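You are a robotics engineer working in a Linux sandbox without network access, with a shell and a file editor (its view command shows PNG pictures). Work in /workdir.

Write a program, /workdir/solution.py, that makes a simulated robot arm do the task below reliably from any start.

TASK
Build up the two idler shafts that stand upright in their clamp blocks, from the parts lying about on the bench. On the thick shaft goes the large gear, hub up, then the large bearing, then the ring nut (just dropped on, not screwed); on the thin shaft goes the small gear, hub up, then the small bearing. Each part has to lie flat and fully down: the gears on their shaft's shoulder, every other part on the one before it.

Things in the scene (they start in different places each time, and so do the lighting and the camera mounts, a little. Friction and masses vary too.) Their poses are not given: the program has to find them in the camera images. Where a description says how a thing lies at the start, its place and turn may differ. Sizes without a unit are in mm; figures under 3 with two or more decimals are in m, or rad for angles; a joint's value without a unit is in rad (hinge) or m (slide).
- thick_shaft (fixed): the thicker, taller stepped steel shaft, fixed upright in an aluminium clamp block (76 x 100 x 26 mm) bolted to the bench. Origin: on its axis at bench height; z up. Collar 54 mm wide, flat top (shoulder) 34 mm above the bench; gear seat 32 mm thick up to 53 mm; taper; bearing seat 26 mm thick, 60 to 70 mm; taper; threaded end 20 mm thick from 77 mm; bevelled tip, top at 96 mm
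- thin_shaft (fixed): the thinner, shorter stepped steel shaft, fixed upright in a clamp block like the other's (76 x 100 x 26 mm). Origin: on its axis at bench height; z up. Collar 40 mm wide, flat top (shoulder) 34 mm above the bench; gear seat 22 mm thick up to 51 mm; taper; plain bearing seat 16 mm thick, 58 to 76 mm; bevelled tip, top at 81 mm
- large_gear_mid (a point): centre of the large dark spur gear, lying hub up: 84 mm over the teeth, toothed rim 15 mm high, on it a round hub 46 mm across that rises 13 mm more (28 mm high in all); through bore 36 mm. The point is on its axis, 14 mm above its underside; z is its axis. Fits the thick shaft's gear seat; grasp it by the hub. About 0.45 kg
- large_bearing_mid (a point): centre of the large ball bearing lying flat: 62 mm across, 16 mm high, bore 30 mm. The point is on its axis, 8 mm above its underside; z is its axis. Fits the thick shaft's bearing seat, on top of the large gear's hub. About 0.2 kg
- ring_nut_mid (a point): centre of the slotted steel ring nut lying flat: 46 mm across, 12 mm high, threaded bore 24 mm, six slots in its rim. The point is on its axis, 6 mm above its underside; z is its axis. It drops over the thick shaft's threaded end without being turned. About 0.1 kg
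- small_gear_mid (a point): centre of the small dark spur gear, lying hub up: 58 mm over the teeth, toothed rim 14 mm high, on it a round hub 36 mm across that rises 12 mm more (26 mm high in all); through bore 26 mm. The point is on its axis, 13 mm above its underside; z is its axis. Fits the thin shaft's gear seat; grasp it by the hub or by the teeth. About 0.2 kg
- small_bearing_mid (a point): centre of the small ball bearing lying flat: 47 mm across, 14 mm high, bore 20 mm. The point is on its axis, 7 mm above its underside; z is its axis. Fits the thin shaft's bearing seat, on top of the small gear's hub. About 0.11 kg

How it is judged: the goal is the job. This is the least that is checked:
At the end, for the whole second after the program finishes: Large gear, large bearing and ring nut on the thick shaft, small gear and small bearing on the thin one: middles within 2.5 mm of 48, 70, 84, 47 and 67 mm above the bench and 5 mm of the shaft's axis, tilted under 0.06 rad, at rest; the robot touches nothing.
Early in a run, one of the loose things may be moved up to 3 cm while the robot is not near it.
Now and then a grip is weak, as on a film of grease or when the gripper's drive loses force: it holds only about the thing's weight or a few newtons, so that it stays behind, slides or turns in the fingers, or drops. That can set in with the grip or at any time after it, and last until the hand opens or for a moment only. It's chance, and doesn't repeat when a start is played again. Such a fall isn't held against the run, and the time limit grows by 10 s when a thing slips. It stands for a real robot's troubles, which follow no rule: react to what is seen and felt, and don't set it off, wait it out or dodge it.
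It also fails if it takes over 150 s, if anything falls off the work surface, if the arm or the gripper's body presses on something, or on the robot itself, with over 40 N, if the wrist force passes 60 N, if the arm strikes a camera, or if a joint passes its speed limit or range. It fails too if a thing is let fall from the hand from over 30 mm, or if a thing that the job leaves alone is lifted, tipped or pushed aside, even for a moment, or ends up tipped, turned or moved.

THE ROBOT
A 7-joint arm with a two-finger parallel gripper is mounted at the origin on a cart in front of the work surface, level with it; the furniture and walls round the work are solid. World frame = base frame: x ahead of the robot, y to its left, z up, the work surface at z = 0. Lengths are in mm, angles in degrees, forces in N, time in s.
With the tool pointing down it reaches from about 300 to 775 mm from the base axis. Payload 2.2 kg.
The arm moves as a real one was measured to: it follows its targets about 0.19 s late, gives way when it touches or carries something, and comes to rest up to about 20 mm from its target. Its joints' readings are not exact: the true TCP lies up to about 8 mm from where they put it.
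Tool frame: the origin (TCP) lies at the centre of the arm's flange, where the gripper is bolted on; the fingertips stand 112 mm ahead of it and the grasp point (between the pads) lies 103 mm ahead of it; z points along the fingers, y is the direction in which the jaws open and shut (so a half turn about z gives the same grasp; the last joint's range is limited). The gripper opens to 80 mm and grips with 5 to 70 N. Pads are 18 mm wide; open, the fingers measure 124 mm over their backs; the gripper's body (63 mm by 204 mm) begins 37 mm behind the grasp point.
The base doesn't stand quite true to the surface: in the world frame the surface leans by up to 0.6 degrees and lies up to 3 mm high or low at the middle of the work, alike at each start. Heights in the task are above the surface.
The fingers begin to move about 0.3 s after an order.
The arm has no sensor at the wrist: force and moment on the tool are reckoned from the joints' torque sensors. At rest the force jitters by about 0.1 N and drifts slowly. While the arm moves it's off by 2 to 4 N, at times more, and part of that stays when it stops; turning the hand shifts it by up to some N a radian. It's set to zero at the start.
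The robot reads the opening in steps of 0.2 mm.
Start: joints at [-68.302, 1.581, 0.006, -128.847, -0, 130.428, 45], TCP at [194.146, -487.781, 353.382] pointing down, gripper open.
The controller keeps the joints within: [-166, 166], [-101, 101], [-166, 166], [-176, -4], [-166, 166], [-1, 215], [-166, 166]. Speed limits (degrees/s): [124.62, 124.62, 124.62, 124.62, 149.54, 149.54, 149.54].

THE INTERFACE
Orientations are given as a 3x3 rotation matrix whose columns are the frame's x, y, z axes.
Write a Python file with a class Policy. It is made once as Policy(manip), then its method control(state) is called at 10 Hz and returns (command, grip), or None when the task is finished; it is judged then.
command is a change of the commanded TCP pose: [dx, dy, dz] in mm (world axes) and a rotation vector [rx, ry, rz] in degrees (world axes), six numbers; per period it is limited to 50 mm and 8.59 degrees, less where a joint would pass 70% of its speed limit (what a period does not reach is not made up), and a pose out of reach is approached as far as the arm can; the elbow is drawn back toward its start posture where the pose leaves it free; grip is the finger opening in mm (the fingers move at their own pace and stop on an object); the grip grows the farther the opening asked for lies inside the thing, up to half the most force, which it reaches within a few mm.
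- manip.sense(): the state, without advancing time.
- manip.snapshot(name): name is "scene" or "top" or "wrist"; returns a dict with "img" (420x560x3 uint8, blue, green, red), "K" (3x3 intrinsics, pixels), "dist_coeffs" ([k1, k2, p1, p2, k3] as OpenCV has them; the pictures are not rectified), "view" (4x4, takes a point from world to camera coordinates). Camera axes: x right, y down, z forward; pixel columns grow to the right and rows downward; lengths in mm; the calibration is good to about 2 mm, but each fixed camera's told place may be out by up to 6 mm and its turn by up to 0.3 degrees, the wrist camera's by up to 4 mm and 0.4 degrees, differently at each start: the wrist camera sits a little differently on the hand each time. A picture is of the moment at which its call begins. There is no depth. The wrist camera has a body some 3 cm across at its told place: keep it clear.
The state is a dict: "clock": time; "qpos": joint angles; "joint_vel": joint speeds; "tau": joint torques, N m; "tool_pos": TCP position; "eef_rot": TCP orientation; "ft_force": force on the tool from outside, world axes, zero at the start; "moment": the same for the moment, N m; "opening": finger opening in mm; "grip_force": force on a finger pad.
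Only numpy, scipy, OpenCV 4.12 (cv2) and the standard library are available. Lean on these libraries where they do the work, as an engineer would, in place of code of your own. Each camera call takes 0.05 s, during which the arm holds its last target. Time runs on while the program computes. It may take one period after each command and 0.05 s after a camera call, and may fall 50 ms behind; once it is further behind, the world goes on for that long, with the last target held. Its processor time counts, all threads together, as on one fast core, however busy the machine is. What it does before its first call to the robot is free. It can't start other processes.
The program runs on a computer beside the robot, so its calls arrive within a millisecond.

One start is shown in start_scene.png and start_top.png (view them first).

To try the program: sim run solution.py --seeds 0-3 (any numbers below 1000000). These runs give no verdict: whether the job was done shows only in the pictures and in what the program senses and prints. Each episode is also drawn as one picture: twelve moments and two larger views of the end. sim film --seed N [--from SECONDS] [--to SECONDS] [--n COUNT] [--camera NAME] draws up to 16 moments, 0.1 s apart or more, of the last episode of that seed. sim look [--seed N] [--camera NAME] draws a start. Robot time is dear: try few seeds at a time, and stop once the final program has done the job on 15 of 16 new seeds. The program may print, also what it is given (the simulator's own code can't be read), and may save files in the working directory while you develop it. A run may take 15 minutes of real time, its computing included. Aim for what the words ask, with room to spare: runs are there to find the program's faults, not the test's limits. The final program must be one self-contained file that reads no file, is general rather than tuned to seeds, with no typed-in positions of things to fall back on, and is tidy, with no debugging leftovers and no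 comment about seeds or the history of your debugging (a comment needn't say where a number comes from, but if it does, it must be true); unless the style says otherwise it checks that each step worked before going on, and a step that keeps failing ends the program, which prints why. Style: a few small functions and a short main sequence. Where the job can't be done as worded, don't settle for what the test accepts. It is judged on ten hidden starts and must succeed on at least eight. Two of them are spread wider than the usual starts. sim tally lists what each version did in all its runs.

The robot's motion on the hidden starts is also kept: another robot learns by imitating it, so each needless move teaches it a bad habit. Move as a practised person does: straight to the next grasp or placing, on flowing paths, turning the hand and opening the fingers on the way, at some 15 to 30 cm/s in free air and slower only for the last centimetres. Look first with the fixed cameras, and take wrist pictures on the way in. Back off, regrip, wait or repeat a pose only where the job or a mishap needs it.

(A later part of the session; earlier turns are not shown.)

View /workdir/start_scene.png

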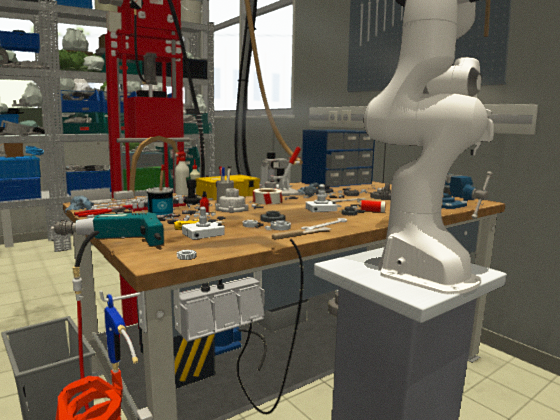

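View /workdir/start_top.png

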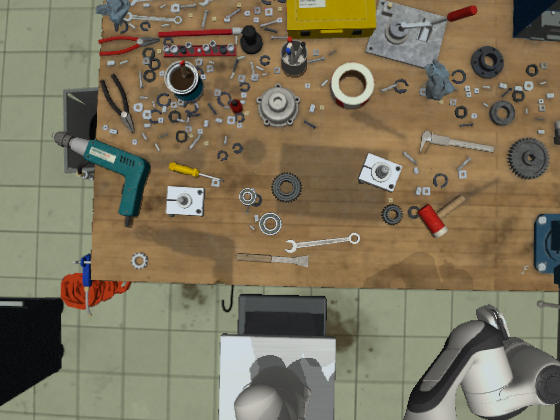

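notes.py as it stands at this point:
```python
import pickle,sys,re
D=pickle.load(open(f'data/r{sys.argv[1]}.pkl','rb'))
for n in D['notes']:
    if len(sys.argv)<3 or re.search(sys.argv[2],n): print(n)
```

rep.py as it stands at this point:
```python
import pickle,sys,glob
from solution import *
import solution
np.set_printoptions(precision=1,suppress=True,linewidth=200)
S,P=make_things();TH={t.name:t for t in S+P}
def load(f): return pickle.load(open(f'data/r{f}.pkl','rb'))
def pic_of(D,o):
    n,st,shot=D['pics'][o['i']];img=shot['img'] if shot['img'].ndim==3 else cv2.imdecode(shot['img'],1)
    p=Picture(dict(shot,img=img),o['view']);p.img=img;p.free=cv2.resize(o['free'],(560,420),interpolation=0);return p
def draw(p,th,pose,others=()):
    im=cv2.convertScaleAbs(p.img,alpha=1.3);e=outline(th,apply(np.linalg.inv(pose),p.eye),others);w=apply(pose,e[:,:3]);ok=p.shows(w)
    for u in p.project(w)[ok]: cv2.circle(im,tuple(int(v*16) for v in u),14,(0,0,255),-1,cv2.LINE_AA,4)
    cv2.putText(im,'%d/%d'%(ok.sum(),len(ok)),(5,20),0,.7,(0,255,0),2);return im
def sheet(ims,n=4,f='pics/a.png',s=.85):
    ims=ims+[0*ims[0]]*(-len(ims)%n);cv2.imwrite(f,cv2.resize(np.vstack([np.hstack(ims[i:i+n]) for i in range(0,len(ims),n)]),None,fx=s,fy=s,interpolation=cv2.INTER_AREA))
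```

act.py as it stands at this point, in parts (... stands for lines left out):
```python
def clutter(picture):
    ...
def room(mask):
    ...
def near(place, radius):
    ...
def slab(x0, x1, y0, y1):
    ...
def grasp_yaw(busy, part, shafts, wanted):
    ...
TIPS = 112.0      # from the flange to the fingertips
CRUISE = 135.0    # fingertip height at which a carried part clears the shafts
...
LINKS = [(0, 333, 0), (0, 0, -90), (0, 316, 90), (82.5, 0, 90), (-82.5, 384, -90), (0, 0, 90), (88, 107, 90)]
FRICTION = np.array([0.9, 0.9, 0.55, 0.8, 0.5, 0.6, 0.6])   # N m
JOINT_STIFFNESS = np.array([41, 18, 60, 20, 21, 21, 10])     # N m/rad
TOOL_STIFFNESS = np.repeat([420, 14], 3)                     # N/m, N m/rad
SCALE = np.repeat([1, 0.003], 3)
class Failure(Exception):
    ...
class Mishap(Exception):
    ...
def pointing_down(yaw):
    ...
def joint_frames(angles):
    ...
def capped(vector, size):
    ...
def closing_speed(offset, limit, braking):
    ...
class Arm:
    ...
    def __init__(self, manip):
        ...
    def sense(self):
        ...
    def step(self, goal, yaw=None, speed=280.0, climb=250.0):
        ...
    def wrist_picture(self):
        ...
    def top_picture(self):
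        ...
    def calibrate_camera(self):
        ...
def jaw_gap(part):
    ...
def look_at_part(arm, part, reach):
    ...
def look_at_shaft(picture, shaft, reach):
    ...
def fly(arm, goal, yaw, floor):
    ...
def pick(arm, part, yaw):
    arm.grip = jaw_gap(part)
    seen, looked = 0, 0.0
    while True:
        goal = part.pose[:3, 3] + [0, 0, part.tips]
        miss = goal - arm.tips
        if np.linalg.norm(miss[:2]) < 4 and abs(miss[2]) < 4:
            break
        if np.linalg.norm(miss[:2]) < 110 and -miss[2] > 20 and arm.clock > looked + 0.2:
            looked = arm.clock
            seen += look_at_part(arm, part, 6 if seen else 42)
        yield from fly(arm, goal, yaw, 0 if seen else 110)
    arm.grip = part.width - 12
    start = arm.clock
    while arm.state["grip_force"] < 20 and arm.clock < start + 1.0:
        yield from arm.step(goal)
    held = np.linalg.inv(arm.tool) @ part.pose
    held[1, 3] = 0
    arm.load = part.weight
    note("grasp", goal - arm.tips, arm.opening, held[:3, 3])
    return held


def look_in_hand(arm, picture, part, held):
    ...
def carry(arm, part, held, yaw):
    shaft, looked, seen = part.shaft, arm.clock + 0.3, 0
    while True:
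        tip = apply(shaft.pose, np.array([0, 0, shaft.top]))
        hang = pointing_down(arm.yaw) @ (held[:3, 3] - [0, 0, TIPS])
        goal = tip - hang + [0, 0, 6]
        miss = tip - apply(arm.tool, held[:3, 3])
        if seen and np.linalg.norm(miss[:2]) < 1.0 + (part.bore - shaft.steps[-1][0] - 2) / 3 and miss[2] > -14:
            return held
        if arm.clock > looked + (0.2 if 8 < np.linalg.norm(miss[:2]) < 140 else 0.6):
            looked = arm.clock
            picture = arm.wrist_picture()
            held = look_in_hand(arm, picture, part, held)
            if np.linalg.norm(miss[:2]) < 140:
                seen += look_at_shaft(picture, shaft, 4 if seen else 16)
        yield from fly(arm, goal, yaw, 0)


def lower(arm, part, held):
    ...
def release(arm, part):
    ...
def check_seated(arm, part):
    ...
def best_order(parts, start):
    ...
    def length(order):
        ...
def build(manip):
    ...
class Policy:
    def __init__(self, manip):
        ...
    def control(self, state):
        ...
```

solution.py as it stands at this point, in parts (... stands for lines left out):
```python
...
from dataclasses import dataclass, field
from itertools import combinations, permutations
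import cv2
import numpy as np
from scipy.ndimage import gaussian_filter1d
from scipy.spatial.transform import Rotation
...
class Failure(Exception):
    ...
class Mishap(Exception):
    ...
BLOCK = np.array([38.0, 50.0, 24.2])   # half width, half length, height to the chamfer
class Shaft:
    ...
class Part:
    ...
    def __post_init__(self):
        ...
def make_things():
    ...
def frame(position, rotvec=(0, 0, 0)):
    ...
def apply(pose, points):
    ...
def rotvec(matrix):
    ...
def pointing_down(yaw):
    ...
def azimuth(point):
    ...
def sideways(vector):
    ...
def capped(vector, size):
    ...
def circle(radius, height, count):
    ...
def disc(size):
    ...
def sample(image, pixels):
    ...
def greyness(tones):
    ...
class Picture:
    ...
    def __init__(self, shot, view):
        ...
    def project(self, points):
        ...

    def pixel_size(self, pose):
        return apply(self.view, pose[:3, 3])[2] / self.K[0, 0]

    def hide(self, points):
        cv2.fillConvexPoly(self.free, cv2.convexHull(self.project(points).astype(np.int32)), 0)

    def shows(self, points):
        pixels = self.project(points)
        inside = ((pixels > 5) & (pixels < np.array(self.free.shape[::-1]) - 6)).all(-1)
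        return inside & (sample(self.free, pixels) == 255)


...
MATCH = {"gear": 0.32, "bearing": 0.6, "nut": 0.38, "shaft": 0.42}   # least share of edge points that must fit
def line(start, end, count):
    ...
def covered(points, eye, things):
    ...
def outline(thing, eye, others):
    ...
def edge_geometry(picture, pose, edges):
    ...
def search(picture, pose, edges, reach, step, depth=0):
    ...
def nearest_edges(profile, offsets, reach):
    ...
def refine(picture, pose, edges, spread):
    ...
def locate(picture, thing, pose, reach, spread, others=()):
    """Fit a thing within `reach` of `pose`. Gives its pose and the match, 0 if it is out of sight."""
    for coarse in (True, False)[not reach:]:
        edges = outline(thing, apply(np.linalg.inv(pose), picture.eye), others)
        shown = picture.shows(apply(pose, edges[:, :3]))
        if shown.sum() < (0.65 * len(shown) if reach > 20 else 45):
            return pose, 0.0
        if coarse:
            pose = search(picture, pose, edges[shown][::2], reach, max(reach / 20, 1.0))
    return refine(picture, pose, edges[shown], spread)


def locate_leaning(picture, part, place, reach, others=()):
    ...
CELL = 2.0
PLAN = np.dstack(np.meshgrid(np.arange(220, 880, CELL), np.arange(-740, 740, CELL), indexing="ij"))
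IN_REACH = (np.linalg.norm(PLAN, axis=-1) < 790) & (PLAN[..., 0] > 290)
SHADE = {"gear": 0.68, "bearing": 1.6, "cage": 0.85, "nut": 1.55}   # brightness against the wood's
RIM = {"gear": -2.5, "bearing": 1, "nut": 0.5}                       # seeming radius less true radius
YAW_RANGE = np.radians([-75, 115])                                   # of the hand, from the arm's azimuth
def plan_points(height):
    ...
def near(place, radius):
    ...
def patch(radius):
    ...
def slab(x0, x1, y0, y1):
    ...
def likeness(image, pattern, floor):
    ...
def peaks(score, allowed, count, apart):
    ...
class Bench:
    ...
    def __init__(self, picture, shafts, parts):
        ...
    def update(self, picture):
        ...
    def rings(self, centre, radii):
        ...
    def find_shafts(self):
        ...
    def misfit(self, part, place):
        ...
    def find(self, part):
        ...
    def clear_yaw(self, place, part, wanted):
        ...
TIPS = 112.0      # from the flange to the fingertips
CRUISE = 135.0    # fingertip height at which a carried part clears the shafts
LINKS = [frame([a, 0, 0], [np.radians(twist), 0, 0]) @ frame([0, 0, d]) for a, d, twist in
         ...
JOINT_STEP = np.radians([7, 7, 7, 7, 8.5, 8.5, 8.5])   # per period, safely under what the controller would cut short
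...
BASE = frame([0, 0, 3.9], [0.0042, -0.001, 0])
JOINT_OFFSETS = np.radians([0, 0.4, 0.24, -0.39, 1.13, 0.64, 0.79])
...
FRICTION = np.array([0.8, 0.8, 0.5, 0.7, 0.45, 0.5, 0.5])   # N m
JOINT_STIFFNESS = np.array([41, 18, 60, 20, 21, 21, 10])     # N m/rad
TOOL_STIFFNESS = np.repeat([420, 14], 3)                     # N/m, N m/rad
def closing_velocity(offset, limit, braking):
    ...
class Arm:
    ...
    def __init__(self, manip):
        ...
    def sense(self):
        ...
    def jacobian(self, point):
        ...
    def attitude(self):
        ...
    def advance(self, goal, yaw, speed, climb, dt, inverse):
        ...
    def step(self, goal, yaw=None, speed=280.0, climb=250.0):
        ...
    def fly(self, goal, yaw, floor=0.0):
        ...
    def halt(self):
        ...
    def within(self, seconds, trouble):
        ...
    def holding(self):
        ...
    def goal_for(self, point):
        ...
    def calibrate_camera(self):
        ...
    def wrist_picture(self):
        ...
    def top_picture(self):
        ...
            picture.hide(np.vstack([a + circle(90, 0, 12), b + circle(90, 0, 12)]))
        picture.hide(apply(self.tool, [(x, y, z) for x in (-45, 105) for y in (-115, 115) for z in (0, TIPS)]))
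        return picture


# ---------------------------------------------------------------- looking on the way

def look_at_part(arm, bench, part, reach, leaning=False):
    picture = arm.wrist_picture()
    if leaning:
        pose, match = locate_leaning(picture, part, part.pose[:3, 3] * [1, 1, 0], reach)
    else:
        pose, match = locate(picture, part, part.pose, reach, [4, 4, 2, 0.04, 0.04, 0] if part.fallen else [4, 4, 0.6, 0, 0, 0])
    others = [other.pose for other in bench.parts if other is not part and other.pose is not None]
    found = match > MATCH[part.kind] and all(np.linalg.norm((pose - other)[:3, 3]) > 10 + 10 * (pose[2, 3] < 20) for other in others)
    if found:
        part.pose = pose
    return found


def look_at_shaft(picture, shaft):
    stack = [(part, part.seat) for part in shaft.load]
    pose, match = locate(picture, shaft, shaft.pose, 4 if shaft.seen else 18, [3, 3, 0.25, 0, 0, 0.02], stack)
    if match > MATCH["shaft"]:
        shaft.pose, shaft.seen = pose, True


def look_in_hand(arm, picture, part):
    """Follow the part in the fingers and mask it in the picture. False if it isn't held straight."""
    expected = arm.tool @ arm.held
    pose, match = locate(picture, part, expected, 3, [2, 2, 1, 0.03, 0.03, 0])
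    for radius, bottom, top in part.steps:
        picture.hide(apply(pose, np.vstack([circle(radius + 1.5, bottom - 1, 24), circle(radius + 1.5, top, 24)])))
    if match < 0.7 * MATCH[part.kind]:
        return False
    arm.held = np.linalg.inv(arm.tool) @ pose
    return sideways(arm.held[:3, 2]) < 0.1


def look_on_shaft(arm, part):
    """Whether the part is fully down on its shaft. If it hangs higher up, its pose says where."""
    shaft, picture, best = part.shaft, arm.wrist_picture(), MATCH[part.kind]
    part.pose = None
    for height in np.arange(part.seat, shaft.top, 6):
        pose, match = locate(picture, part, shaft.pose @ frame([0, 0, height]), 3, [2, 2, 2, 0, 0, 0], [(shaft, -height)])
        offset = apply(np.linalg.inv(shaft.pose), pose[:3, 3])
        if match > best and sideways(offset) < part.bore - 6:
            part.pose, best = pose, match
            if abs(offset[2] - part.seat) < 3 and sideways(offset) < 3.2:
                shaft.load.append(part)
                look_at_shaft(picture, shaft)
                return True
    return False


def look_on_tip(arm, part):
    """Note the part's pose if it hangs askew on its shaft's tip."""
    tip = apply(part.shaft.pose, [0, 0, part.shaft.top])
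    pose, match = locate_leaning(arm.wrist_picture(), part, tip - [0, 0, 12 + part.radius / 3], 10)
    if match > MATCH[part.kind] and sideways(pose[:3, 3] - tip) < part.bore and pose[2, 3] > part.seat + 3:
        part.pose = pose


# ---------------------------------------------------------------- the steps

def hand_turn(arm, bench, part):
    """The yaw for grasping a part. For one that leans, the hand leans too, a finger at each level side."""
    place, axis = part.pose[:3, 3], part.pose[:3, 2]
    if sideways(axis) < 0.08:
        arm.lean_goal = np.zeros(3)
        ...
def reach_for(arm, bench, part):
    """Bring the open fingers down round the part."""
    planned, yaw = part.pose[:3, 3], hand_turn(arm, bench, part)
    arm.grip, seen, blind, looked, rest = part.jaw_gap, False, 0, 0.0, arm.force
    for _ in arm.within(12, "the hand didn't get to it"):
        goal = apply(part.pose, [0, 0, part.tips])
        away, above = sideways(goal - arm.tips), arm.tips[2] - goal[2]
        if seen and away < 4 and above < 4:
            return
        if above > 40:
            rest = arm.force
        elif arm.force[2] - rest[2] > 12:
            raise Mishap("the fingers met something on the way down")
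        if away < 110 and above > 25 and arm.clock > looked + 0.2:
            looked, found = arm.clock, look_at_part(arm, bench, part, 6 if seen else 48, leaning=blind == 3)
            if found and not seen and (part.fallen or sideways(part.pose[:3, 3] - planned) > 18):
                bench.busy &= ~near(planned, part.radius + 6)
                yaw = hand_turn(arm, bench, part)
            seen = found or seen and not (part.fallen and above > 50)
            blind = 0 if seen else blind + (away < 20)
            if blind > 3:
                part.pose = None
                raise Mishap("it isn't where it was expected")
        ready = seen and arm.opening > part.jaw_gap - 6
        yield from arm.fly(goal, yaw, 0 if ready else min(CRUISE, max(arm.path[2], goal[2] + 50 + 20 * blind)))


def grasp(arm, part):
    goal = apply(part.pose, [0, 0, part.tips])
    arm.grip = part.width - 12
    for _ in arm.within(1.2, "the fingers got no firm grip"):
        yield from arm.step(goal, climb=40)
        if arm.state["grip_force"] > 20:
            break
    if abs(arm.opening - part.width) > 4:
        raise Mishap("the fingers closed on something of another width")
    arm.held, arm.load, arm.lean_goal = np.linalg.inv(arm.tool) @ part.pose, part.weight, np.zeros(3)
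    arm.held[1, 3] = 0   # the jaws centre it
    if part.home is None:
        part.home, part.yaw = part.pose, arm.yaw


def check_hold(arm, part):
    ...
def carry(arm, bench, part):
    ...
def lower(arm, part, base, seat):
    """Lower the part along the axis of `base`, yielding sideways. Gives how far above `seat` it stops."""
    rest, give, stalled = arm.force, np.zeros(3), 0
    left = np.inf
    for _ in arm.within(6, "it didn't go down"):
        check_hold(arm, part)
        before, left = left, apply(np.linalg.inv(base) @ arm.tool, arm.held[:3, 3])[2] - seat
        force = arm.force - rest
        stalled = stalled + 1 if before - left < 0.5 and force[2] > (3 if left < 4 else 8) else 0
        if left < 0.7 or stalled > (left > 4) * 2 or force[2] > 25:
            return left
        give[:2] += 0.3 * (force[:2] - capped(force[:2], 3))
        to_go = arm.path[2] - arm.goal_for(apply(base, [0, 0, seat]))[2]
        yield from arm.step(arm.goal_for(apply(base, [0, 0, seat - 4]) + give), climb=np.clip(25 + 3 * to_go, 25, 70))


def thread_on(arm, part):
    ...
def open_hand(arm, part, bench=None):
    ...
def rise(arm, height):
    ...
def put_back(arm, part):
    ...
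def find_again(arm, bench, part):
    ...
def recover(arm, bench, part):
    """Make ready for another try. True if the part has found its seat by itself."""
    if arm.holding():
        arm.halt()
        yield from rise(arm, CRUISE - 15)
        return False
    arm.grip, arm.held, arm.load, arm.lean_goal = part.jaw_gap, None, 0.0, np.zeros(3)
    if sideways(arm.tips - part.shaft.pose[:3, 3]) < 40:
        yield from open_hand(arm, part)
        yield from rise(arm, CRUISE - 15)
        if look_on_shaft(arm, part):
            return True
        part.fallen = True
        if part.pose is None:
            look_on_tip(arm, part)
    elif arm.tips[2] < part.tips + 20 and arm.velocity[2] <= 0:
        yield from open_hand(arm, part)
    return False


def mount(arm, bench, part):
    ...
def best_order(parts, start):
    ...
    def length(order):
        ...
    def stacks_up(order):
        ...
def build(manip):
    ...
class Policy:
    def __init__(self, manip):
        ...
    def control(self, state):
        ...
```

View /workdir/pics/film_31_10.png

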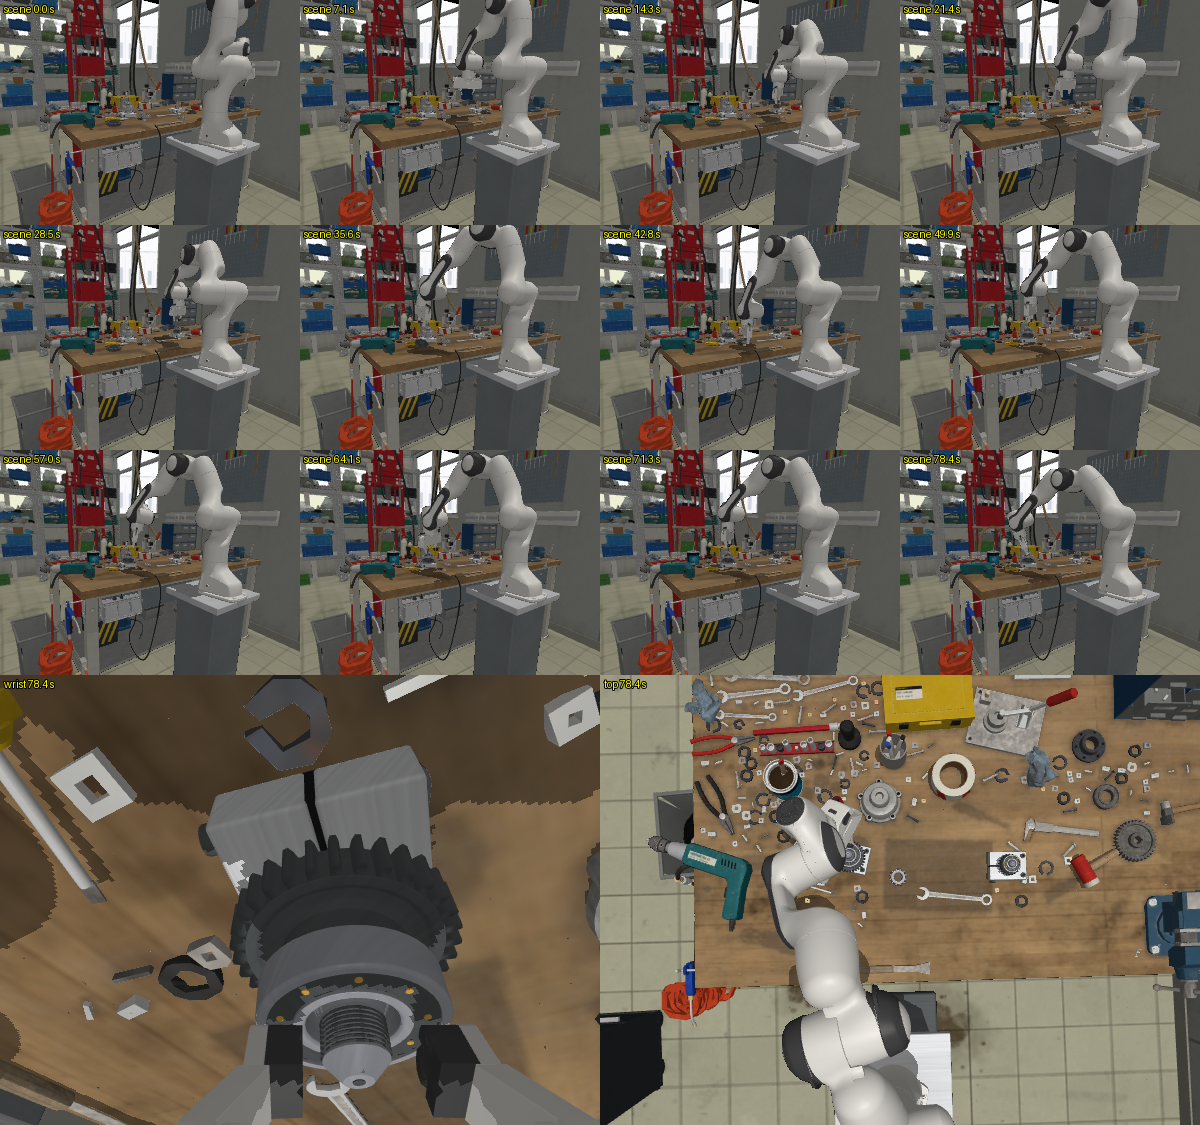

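```bash
cd /workdir && ls -t data/r*.pkl; for i in 537766 522982 542362 534099 530007 525482 545830 547466 517517; do echo == $i; python3 notes.py $i 'look_on_shaft|leaning|recover' | cut -c1-120; done
```

```bash
cd /workdir && python3 -c "
import cv2,numpy as np
ims=[cv2.imread(f'pics/film_34_{s}.png')[675:] for s in (11,12,13)]
cv2.imwrite('pics/a.png',np.vstack(ims))"
```

View /workdir/pics/a.png

```text
data/r545830.pkl
data/r547466.pkl
data/r517517.pkl
data/r529125.pkl
data/rlean.pkl
data/r530007.pkl
data/r525482.pkl
data/r537766.pkl
data/r534099.pkl
data/r542362.pkl
data/r522982.pkl
data/r523869.pkl
data/r515540.pkl
data/r503768.pkl
data/run0.pkl
data/r535341.pkl
== 537766
10.91 look_on_shaft large gear [-0.  -0.7  0.4]  0.63
16.87 look_on_shaft large bearing [-0.1  0.1  0.3]  0.93
23.22 look_on_shaft small gear [-0.2 -0.9 -0. ]  0.66
28.67 look_on_shaft small bearing [-0.6 -0.2  0.9]  0.96
31.27 > recover
36.72 look_on_shaft ring nut [ 0.5 -0.9  0.6]  0.62
== 522982
8.60 look_on_shaft small gear [-0.1 -0.7 -0. ]  0.67
15.10 look_on_shaft small bearing [-1.7 -0.6  0.9]  0.93
22.50 look_on_shaft large gear [ 0.7 -0.1  0.6]  0.69
28.90 look_on_shaft large bearing [0.7 1.3 1.2]  0.92
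34.95 look_on_shaft ring nut [1.8 1.1 0.3]  0.45
== 542362
8.51 look_on_shaft large gear [-0.2 -0.8  0.5]  0.63
15.46 look_on_shaft small gear [-1.3 -0.5 -0.1]  0.62
22.01 look_on_shaft large bearing [-1.4 -1.4  1.3]  0.92
28.56 look_on_shaft small bearing [-1.6 -0.4  1. ]  0.99
35.26 look_on_shaft ring nut [ 0.  -0.5  0.8]  0.55
== 534099
8.21 look_on_shaft large gear [-0.1  0.2 -0.1]  0.48
13.56 look_on_shaft large bearing [-1.  -0.6  0.4]  0.89
20.96 look_on_shaft ring nut [-1.4 -0.5 -0.1]  0.61
28.06 look_on_shaft small gear [ 0.7 -0.4  0.2]  0.50
33.76 look_on_shaft small bearing [1.  0.5 0.6]  0.87
== 530007
5.58 > recover
14.43 look_on_shaft large gear [-0.2 -0.1  0.2]  0.65
17.93 > recover
26.32 look_on_shaft large bearing [-0.1 -0.1  0.8]  0.91
31.62 > recover
39.88 look_on_shaft small gear [ 1.4 -0.6 -0.2]  0.60
43.52 > recover
51.08 look_on_shaft small bearing [1.  0.2 0.5]  0.91
53.58 > recover
59.52 look_on_shaft ring nut [ 0.1 -0.1  0.6]  0.60
== 525482
6.34 > recover
13.54 look_on_shaft small gear [1.  1.  0.8]  0.60
18.79 > recover
19.44 look_on_shaft large gear [ 3.3  0.4 -0.2]  0.17
19.44 look_on_shaft large gear [3.5 3.4 5.7]  0.20
19.44 look_on_shaft large gear [ 2.1  3.2 12. ]  0.16
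19.49 look_on_shaft large gear [ 3.1  3.6 18.3]  0.17
19.49 look_on_shaft large gear [ 4.2  3.6 24.1]  0.14
19.49 look_on_shaft large gear [ 3.3  2.9 30. ]  0.11
19.54 look_on_shaft large gear [-1.7 -1.8 36.6]  0.16
19.54 look_on_shaft large gear [-0.4  2.8 42.2]  0.16
19.54 look_on_shaft large gear [ 2.   2.8 47.6]  0.11
19.59 look_on_shaft large gear [ 1.3  0.7 54.1]  0.10
19.59 look_on_shaft large gear [-3.  -2.8 60.9]  0.09
27.84 look_on_shaft large gear [ 1.  -0.1  0.9]  0.59
31.54 > recover
39.74 look_on_shaft small bearing [-0.4 -0.7  0.7]  0.87
46.99 look_on_shaft large bearing [ 1.  -0.2  0.4]  0.91
50.64 > recover
58.79 look_on_shaft ring nut [ 1.4 -0.1  0.4]  0.51
== 545830
5.23 > recover
6.28 look_on_shaft small gear [0.8 1.5 0.3]  0.59
11.43 > recover
12.48 look_on_shaft large gear [-2.3  1.   0.3]  0.53
17.33 > recover
17.98 look_on_shaft large bearing [-2.  -2.5 -0.1]  0.28
17.98 look_on_shaft large bearing [-0.5 -4.   6. ]  0.23
17.98 look_on_shaft large bearing [ 0.  -2.9 11.7]  0.21
17.98 look_on_shaft large bearing [-1.8 -0.2 18.1]  0.27
17.98 look_on_shaft large bearing [-2.1 -3.  23.7]  0.19
18.03 look_on_shaft large bearing [ 1.8 -2.4 30.1]  0.14
18.38 leaning [551.4 120.1  89.5] [-18.9  16.3  -0.4] 0.32
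26.58 look_on_shaft large bearing [-0.5 -0.1  0.4]  0.66
31.73 > recover
32.88 look_on_shaft small bearing [ 2.1 -0.5  0.1]  0.94
36.98 > recover
37.63 look_on_shaft ring nut [ 0.3  0.1 -0.4]  0.49
== 547466
5.37 > recover
6.32 look_on_shaft large gear [-0.2 -0.4 -0.3]  0.64
11.32 > recover
12.27 look_on_shaft small gear [ 0.  -1.  -0.1]  0.62
16.47 > recover
17.52 look_on_shaft small bearing [0.4 0.6 0.2]  0.96
23.32 > recover
24.17 look_on_shaft large bearing [-2.2 -0.9  0.4]  0.22
24.17 look_on_shaft large bearing [ 0.6 -2.4  6.3]  0.17
24.17 look_on_shaft large bearing [-3.5 -0.5 12. ]  0.16
24.17 look_on_shaft large bearing [-1.6 -3.3 17.7]  0.13
24.17 look_on_shaft large bearing [-0.6 -3.1 23.6]  0.11
24.17 look_on_shaft large bearing [ 0.5 -1.8 29.8]  0.09
24.51 leaning [ 532.8 -314.5   88.6] [-9.  21.6  0.4] 0.25
32.21 look_on_shaft large bearing [-0.7 -0.1 -0.2]  0.95
37.46 > recover
38.31 look_on_shaft ring nut [ 3.7 -1.7 -0.2]  0.31
38.31 look_on_shaft ring nut [-0.1 -4.6  5.6]  0.19
38.31 look_on_shaft ring nut [ 1.9 -2.6 12.2]  0.23
38.57 leaning [ 528.1 -303.6   92.3] [-24.7  33.3   1.5] 0.45
39.54 leaning [ 527.6 -322.7   19.4] [ 19.1 -33.5  -0.1] 0.47
39.54 > recover
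39.69 look_on_shaft ring nut [-0.7 -4.5 -0. ]  0.27
39.69 look_on_shaft ring nut [-0.7 -2.1  5.8]  0.26
39.69 look_on_shaft ring nut [ 2.5 -1.8 12. ]  0.18
39.88 leaning [ 531.2 -308.    76.7] [-3.6  2.4 -0.1] 0.39
47.58 look_on_shaft ring nut [-0.6 -0.5 -0.5]  0.54
== 517517
4.43 > recover
10.48 look_on_shaft small gear [-0.4 -0.6 -0.1]  0.37
15.18 > recover
16.23 look_on_shaft large gear [ 0.6  0.5 -0.5]  0.52
22.23 > recover
23.28 look_on_shaft small bearing [ 1.5  0.2 -0.3]  0.91
28.68 > recover
29.63 look_on_shaft large bearing [-0.5  0.1 -0.6]  0.88
34.53 > recover
35.58 look_on_shaft ring nut [-1.1 -2.  -0. ]  0.48
```

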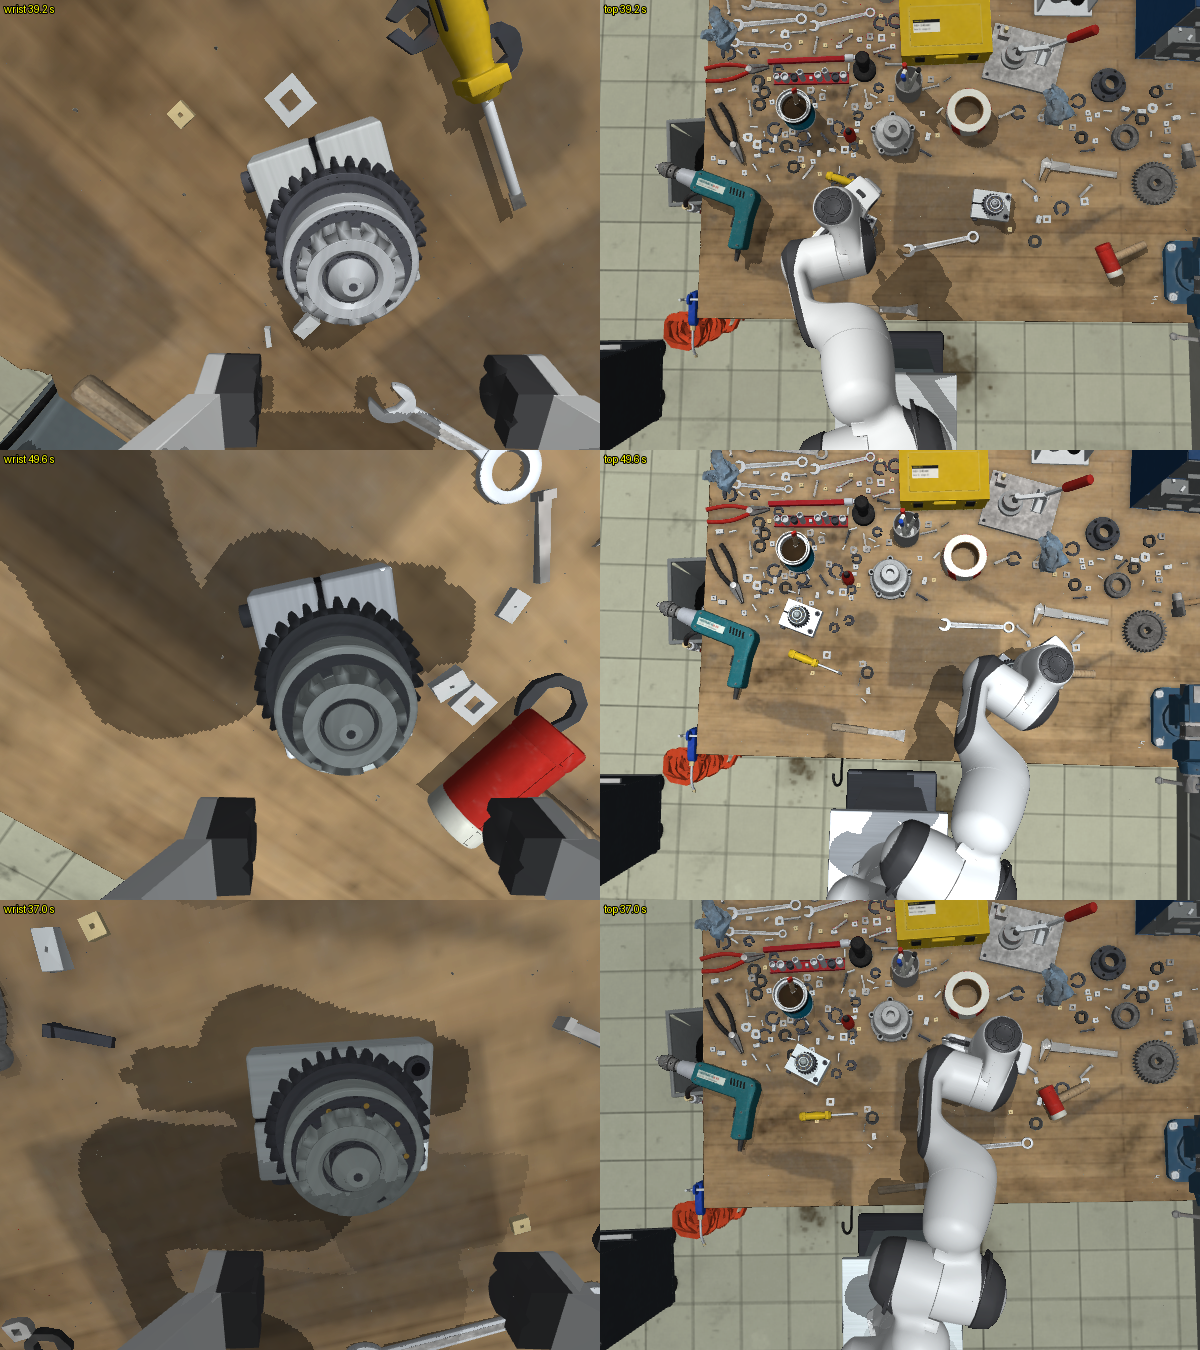

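```bash
cd /workdir && cat > t_nut.py <<'E'
from rep import *
ids='537766 522982 542362 534099 530007 525482 545830 547466 517517'.split()
ims=[];prof={}
for i in ids:
    D=load(i);os=[o for o in D['obs'] if o['name']=='ring nut' and o['m']>.44]
    for who in('look_at_part','look_in_hand','look_on_shaft'):
        oo=[o for o in os if o['who']==who]
        if not oo: continue
        o=oo[-1];p=pic_of(D,o);im=cv2.convertScaleAbs(p.img,alpha=1.4)
        c=p.project(apply(o['pose'],[0,0,6]));s=30/p.pixel_size(o['pose'])
        M=np.array([[150/s,0,150-c[0]*150/s],[0,150/s,150-c[1]*150/s]]);z=cv2.warpAffine(im,M,(300,300),flags=cv2.INTER_CUBIC)
        for r,h in [(17.5,12),(12.3,12)]:
            for u in p.project(apply(o['pose'],circle(r,h,16))): cv2.circle(z,tuple(int(v) for v in M@[*u,1]),1,(0,0,255),-1)
        ims.append(z)
sheet(ims[:24],6,s=.9)
E
python3 t_nut.py
```

View /workdir/pics/a.png

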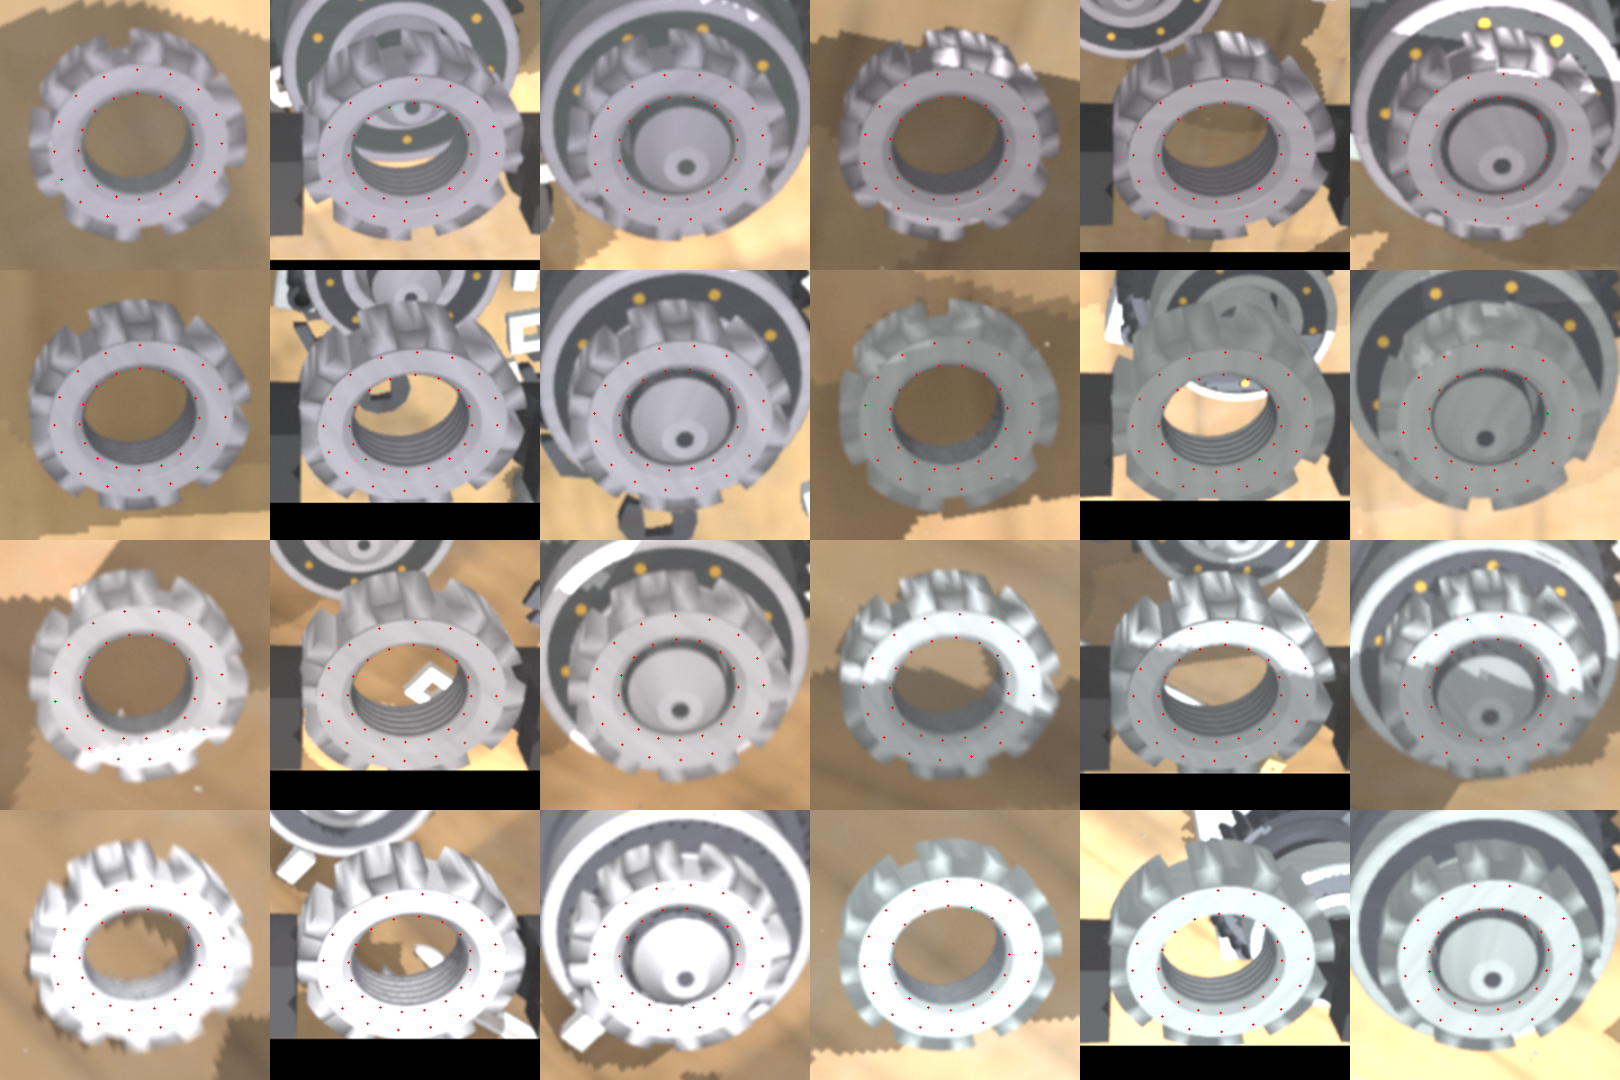

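```bash
cd /workdir && cat > t_bare.py <<'E'
from rep import *
ids='537766 522982 542362 534099 530007 525482 545830 547466 517517 529125'.split()
for i in ids:
    D=load(i);sp={};done=set();out=[]
    for o in D['obs']:
        if o['who']=='look_at_shaft' and o['m']>.42: sp[o['name']]=o['pose']
        if o['who']=='look_on_shaft' and o['i'] not in done:
            done.add(o['i']);part=TH[o['name']]
            if part.kind!='nut': continue
            sh=part.shaft;p=pic_of(D,o);under=TH['large bearing'];base=sp[sh.name]@frame([0,0,under.seat])
            pose,m=locate(p,under,base,3,[2,2,1,0,0,0],[(sh,-under.seat)])
            eye=apply(np.linalg.inv(pose),p.eye);e=outline(under,eye,[(sh,-under.seat)]);h=covered(e[:,:3],eye,[(part,part.seat-under.seat)])
            m2=refine(p,pose,e[h],[0]*6)[1]
            print(i,'%.1f'%D['pics'][o['i']][1]['clock'],'nut %.2f  under %.2f hidden %.2f n %d'%(o['m'],m,m2,h.sum()))
E
python3 t_bare.py
```

```text
537766 36.7 nut 0.62  under 0.64 hidden 0.30 n 127
522982 34.9 nut 0.45  under 0.60 hidden 0.23 n 127
542362 35.2 nut 0.55  under 0.62 hidden 0.32 n 124
534099 20.9 nut 0.61  under 0.56 hidden 0.18 n 126
530007 59.5 nut 0.60  under 0.64 hidden 0.33 n 126
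525482 58.7 nut 0.51  under 0.63 hidden 0.29 n 126
545830 37.6 nut 0.49  under 0.64 hidden 0.34 n 125
547466 38.3 nut 0.31  under 0.96 hidden 0.94 n 126
547466 39.6 nut 0.27  under 0.94 hidden 0.93 n 122
547466 47.5 nut 0.54  under 0.60 hidden 0.22 n 125
517517 35.5 nut 0.48  under 0.62 hidden 0.29 n 124
529125 50.1 nut 0.25  under 0.89 hidden 0.83 n 111
529125 53.9 nut 0.34  under 0.90 hidden 0.82 n 128
529125 65.8 nut 0.25  under 0.91 hidden 0.84 n 111
529125 69.3 nut 0.35  under 0.88 hidden 0.80 n 123
529125 70.6 nut 0.41  under 0.93 hidden 0.97 n 121
529125 74.2 nut 0.30  under 0.90 hidden 0.85 n 126
```

```bash
cd /workdir && cp solution.py sol_v10.py && python3 - <<'E'
s=open('solution.py').read()
def rep(a,b):
    global s
    assert s.count(a)==1,a
    s=s.replace(a,b)
rep('''    def shows(self, points):''','''    def hide_thing(self, thing, pose):
        for radius, bottom, top in thing.steps:
            self.hide(apply(pose, np.vstack([circle(radius + 1.5, bottom - 1, 24), circle(radius + 1.5, top, 24)])))

    def shows(self, points):''')
rep('''    for radius, bottom, top in part.steps:
        picture.hide(apply(pose, np.vstack([circle(radius + 1.5, bottom - 1, 24), circle(radius + 1.5, top, 24)])))
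    if match <''','''    picture.hide_thing(part, pose)
    if match <''')
rep('''    for coarse in (True, False)[not reach:]:
        edges = outline(thing, apply(np.linalg.inv(pose), picture.eye), others)
        shown = picture.shows(apply(pose, edges[:, :3]))
        if shown.sum() < (0.65 * len(shown) if reach > 20 else 45):
            return pose, 0.0
        if coarse:
            pose = search(picture, pose, edges[shown][::2], reach, max(reach / 20, 1.0))
    return refine(picture, pose, edges[shown], spread)
''','''    def in_sight(pose):
        edges = outline(thing, apply(np.linalg.inv(pose), picture.eye), others)
        shown = picture.shows(apply(pose, edges[:, :3]))
        return edges[shown] if shown.sum() >= (0.65 * len(shown) if reach > 20 else 45) else None

    edges = in_sight(pose)
    if reach and edges is not None:
        pose = search(picture, pose, edges[::2], reach, max(reach / 20, 1.0))
        edges = in_sight(pose)
    return (pose, 0.0) if edges is None else refine(picture, pose, edges, spread)
''')
a=s.index('def look_at_part');b=s.index('def look_at_shaft')
s=s[:a]+'''def look_at_part(arm, bench, part, reach, leaning):
    """Update the pose of a loose part. False if it doesn't show."""
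    picture, place = arm.wrist_picture(), part.pose[:3, 3]
    if place[2] < BLOCK[2] + 10:   # not up on a shaft, so the stacks can only be in the way
        for shaft in bench.shafts:
            for thing in (shaft, *shaft.load):
                picture.hide_thing(thing, thing.pose)
    if leaning:
        pose, match = locate_leaning(picture, part, place * [1, 1, 0], reach)
    else:
        spread = [4, 4, 2, 0.04, 0.04, 0] if part.fallen else [4, 4, 0.6, 0, 0, 0]
        pose, match = locate(picture, part, part.pose, reach, spread)
    others = [other.pose for other in bench.parts if other is not part and other.pose is not None]
    taken = any(np.linalg.norm((pose - other)[:3, 3]) < (20 if pose[2, 3] < 20 else 10) for other in others)
    if match < MATCH[part.kind] + (0.1 if leaning else 0) or taken:
        return False
    part.pose = pose
    return True


'''+s[b:]
a=s.index('def look_on_shaft');b=s.index('# ---------------------------------------------------------------- the steps')
s=s[:a]+'''def seat_is_bare(picture, part):
    """Whether the edges that the part would cover, on the one before it, are there to be seen."""
    shaft, below = part.shaft, part.shaft.load[-1]
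    through = [(shaft, -below.seat)]
    pose, match = locate(picture, below, shaft.pose @ frame([0, 0, below.seat]), 3, [2, 2, 1, 0, 0, 0], through)
    eye = apply(np.linalg.inv(pose), picture.eye)
    edges = outline(below, eye, through)
    edges = edges[covered(edges[:, :3], eye, [(part, part.seat - below.seat)])]
    return match > 0 and refine(picture, pose, edges, np.zeros(6))[1] > 0.7


def look_on_shaft(arm, part):
    """Whether the part is fully down on its shaft. If it hangs higher up, its pose says where."""
    shaft, picture, best = part.shaft, arm.wrist_picture(), MATCH[part.kind]
    part.pose = None
    if shaft.load and seat_is_bare(picture, part):
        return False
    for height in np.arange(part.seat, shaft.top, 6):
        start = shaft.pose @ frame([0, 0, height])
        pose, match = locate(picture, part, start, 3, [2, 2, 2, 0, 0, 0], [(shaft, -height)])
        offset = apply(np.linalg.inv(shaft.pose), pose[:3, 3])
        if match > best and sideways(offset) < part.bore - 6:
            part.pose, best = pose, match
            if abs(offset[2] - part.seat) < 3 and sideways(offset) < 3.2:
                shaft.load.append(part)
                look_at_shaft(picture, shaft)
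                return True
    tip = apply(shaft.pose, [0, 0, shaft.top])
    pose, match = locate_leaning(picture, part, tip - [0, 0, 12 + part.radius / 3], 10)
    if match > best + 0.1 and sideways(pose[:3, 3] - tip) < part.bore and pose[2, 3] > part.seat + 3:
        part.pose = pose   # askew on the tip
    return False


'''+s[b:]
rep('''        part.fallen = True
        if part.pose is None:
            look_on_tip(arm, part)
''','''        part.fallen = True
''')
rep('''    arm.grip, seen, blind, looked, rest = part.jaw_gap, False, 0, 0.0, arm.force
''','''    arm.grip, rest = part.jaw_gap, arm.force
    seen, misses, looked = False, 0, 0.0
''')
rep('''            looked, found = arm.clock, look_at_part(arm, bench, part, 6 if seen else 48, leaning=blind == 3)
''','''            looked = arm.clock
            found = look_at_part(arm, bench, part, 6 if seen else 48, leaning=misses == 3 and not seen)
''')
rep('''            seen = found or seen and not (part.fallen and above > 50)
            blind = 0 if seen else blind + (away < 20)
            if blind > 3:
''','''            seen = found or (seen and not (part.fallen and above > 50))
            if not seen and away < 20:
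                misses += 1
            if misses > 3:
''')
rep('''        yield from arm.fly(goal, yaw, 0 if ready else min(CRUISE, max(arm.path[2], goal[2] + 50 + 20 * blind)))
''','''        hover = min(CRUISE, max(arm.path[2], goal[2] + 50 + 20 * misses))
        yield from arm.fly(goal, yaw, 0 if ready else hover)
''')
rep('''    goal = apply(part.pose, [0, 0, part.tips])
    arm.grip = part.width - 12
    for _ in arm.within(1.2, "the fingers got no firm grip"):
        yield from arm.step(goal, climb=40)
        if arm.state["grip_force"] > 20:
            break
    if abs(arm.opening - part.width) > 4:
        raise Mishap("the fingers closed on something of another width")
''','''    goal, end = apply(part.pose, [0, 0, part.tips]), arm.clock + 1.2
    arm.grip = part.width - 12
    while arm.state["grip_force"] < FIRM and arm.clock < end:
        yield from arm.step(goal, climb=40)
    if abs(arm.opening - part.width) > 4:
        part.pose, part.fallen = None if part.fallen else part.pose, True
        raise Mishap("the fingers didn't close on it")
    if arm.state["grip_force"] < FIRM:
        raise Mishap("the fingers got no firm grip")
''')
rep('''LINKS = [''','''FIRM = 20.0       # N on a finger pad
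LINKS = [''')
rep('''        if left < 0.7 or stalled > (left > 4) * 2 or force[2] > 25:''','''        if left < 0.7 or stalled >= (1 if left < 4 else 3) or force[2] > 25:''')
open('solution.py','w').write(s)
E
cat > t_bare.py <<'E'
from rep import *
import solution
ids='537766 522982 542362 534099 530007 525482 545830 547466 517517 529125'.split()
_r=solution.refine;last=[0]
def r(*a): x=_r(*a);last[0]=x[1],len(a[2]);return x
solution.refine=r
res={}
for i in ids:
    D=load(i);sp={};done=set()
    for o in D['obs']:
        if o['who']=='look_at_shaft' and o['m']>.42: sp[o['name']]=o['pose']
        if o['who']=='look_on_shaft' and o['i'] not in done:
            done.add(o['i']);part=TH[o['name']]
            if part.kind=='gear': continue
            sh=part.shaft;sh.pose=sp[sh.name];sh.load=[q for q in P if q.shaft is sh and q.seat<part.seat]
            b=seat_is_bare(pic_of(D,o),part);res.setdefault(part.name,[]).append('%.2f:%.2f%s'%(o['m'],last[0][0],'B' if b else ''))
for k,v in res.items(): print(k,v)
# false matches on the bench with the stacks masked
D=load(529125);thick=S[0];thick.pose=sp['thick shaft'];nut=TH['ring nut']
for o in D['obs']:
    t=D['pics'][o['i']][1]['clock']
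    if o['who']=='look_at_part' and 55.5<t<65 :
        p=pic_of(D,o)
        for th,h in((thick,0),(P[0],34),(P[1],62)): p.hide_thing(th,thick.pose@frame([0,0,h]))
        a=locate(p,nut,frame(o['prior'][:3,3]*[1,1,0]),48,[4,4,2,.04,.04,0]);b=locate_leaning(p,nut,o['prior'][:3,3]*[1,1,0],48)
        print('%.1f flat %.2f lean %.2f'%(t,a[1],b[1]),b[0][:3,3])
E
python3 t_bare.py
```

```text
large bearing ['0.93:0.16', '0.92:0.20', '0.92:0.20', '0.89:0.17', '0.91:0.17', '0.91:0.15', '0.28:0.75B', '0.66:0.13', '0.22:0.73B', '0.95:0.20', '0.88:0.19', '0.91:0.18']
small bearing ['0.96:0.21', '0.93:0.21', '0.99:0.17', '0.87:0.20', '0.91:0.20', '0.87:0.24', '0.94:0.30', '0.96:0.30', '0.91:0.27', '0.90:0.27']
ring nut ['0.62:0.30', '0.45:0.23', '0.55:0.32', '0.61:0.18', '0.60:0.33', '0.51:0.29', '0.49:0.34', '0.31:0.94B', '0.27:0.93B', '0.54:0.22', '0.48:0.29', '0.25:0.83B', '0.34:0.82B', '0.25:0.84B', '0.35:0.80B', '0.41:0.97B', '0.30:0.85B']
55.9 flat 0.00 lean 0.00 [639.5  57.6   3. ]
56.1 flat 0.00 lean 0.00 [639.5  57.6   3. ]
56.4 flat 0.00 lean 0.00 [639.5  57.6   3. ]
56.6 flat 0.00 lean 0.00 [639.5  57.6   3. ]
56.9 flat 0.00 lean 0.00 [639.5  57.6   3. ]
57.6 flat 0.00 lean 0.00 [620.3  90.9   3. ]
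57.9 flat 0.00 lean 0.00 [621.7  97.4   3. ]
58.1 flat 0.00 lean 0.00 [621.1  92.9   3. ]
58.4 flat 0.00 lean 0.00 [621.1  92.9   3. ]
58.6 flat 0.00 lean 0.00 [609.   86.5   3. ]
58.9 flat 0.00 lean 0.00 [609.   86.5   3. ]
59.1 flat 0.00 lean 0.00 [609.   86.5   3. ]
59.8 flat 0.00 lean 0.00 [592.3  71.1   3. ]
60.1 flat 0.00 lean 0.00 [592.3  71.1   3. ]
60.3 flat 0.00 lean 0.00 [592.3  71.1   3. ]
60.6 flat 0.00 lean 0.00 [592.3  71.1   3. ]
60.8 flat 0.00 lean 0.24 [591.5  71.1   7.9]
61.1 flat 0.00 lean 0.00 [625.7 106.    3. ]
61.3 flat 0.00 lean 0.00 [625.7 106.    3. ]
61.6 flat 0.00 lean 0.00 [625.7 106.    3. ]
61.8 flat 0.00 lean 0.00 [626.   91.9   3. ]
62.1 flat 0.00 lean 0.00 [619.8  94.4   3. ]
62.3 flat 0.00 lean 0.00 [619.8  94.4   3. ]
62.6 flat 0.00 lean 0.00 [619.8  94.4   3. ]
63.3 flat 0.00 lean 0.00 [613.2  94.6   3. ]
63.5 flat 0.00 lean 0.00 [616.   95.8   3. ]
63.8 flat 0.00 lean 0.00 [615.5  90.2   3. ]
64.0 flat 0.00 lean 0.00 [614.4  84.6   3. ]
64.3 flat 0.00 lean 0.00 [614.4  84.6   3. ]
64.5 flat 0.00 lean 0.00 [614.4  84.6   3. ]
```

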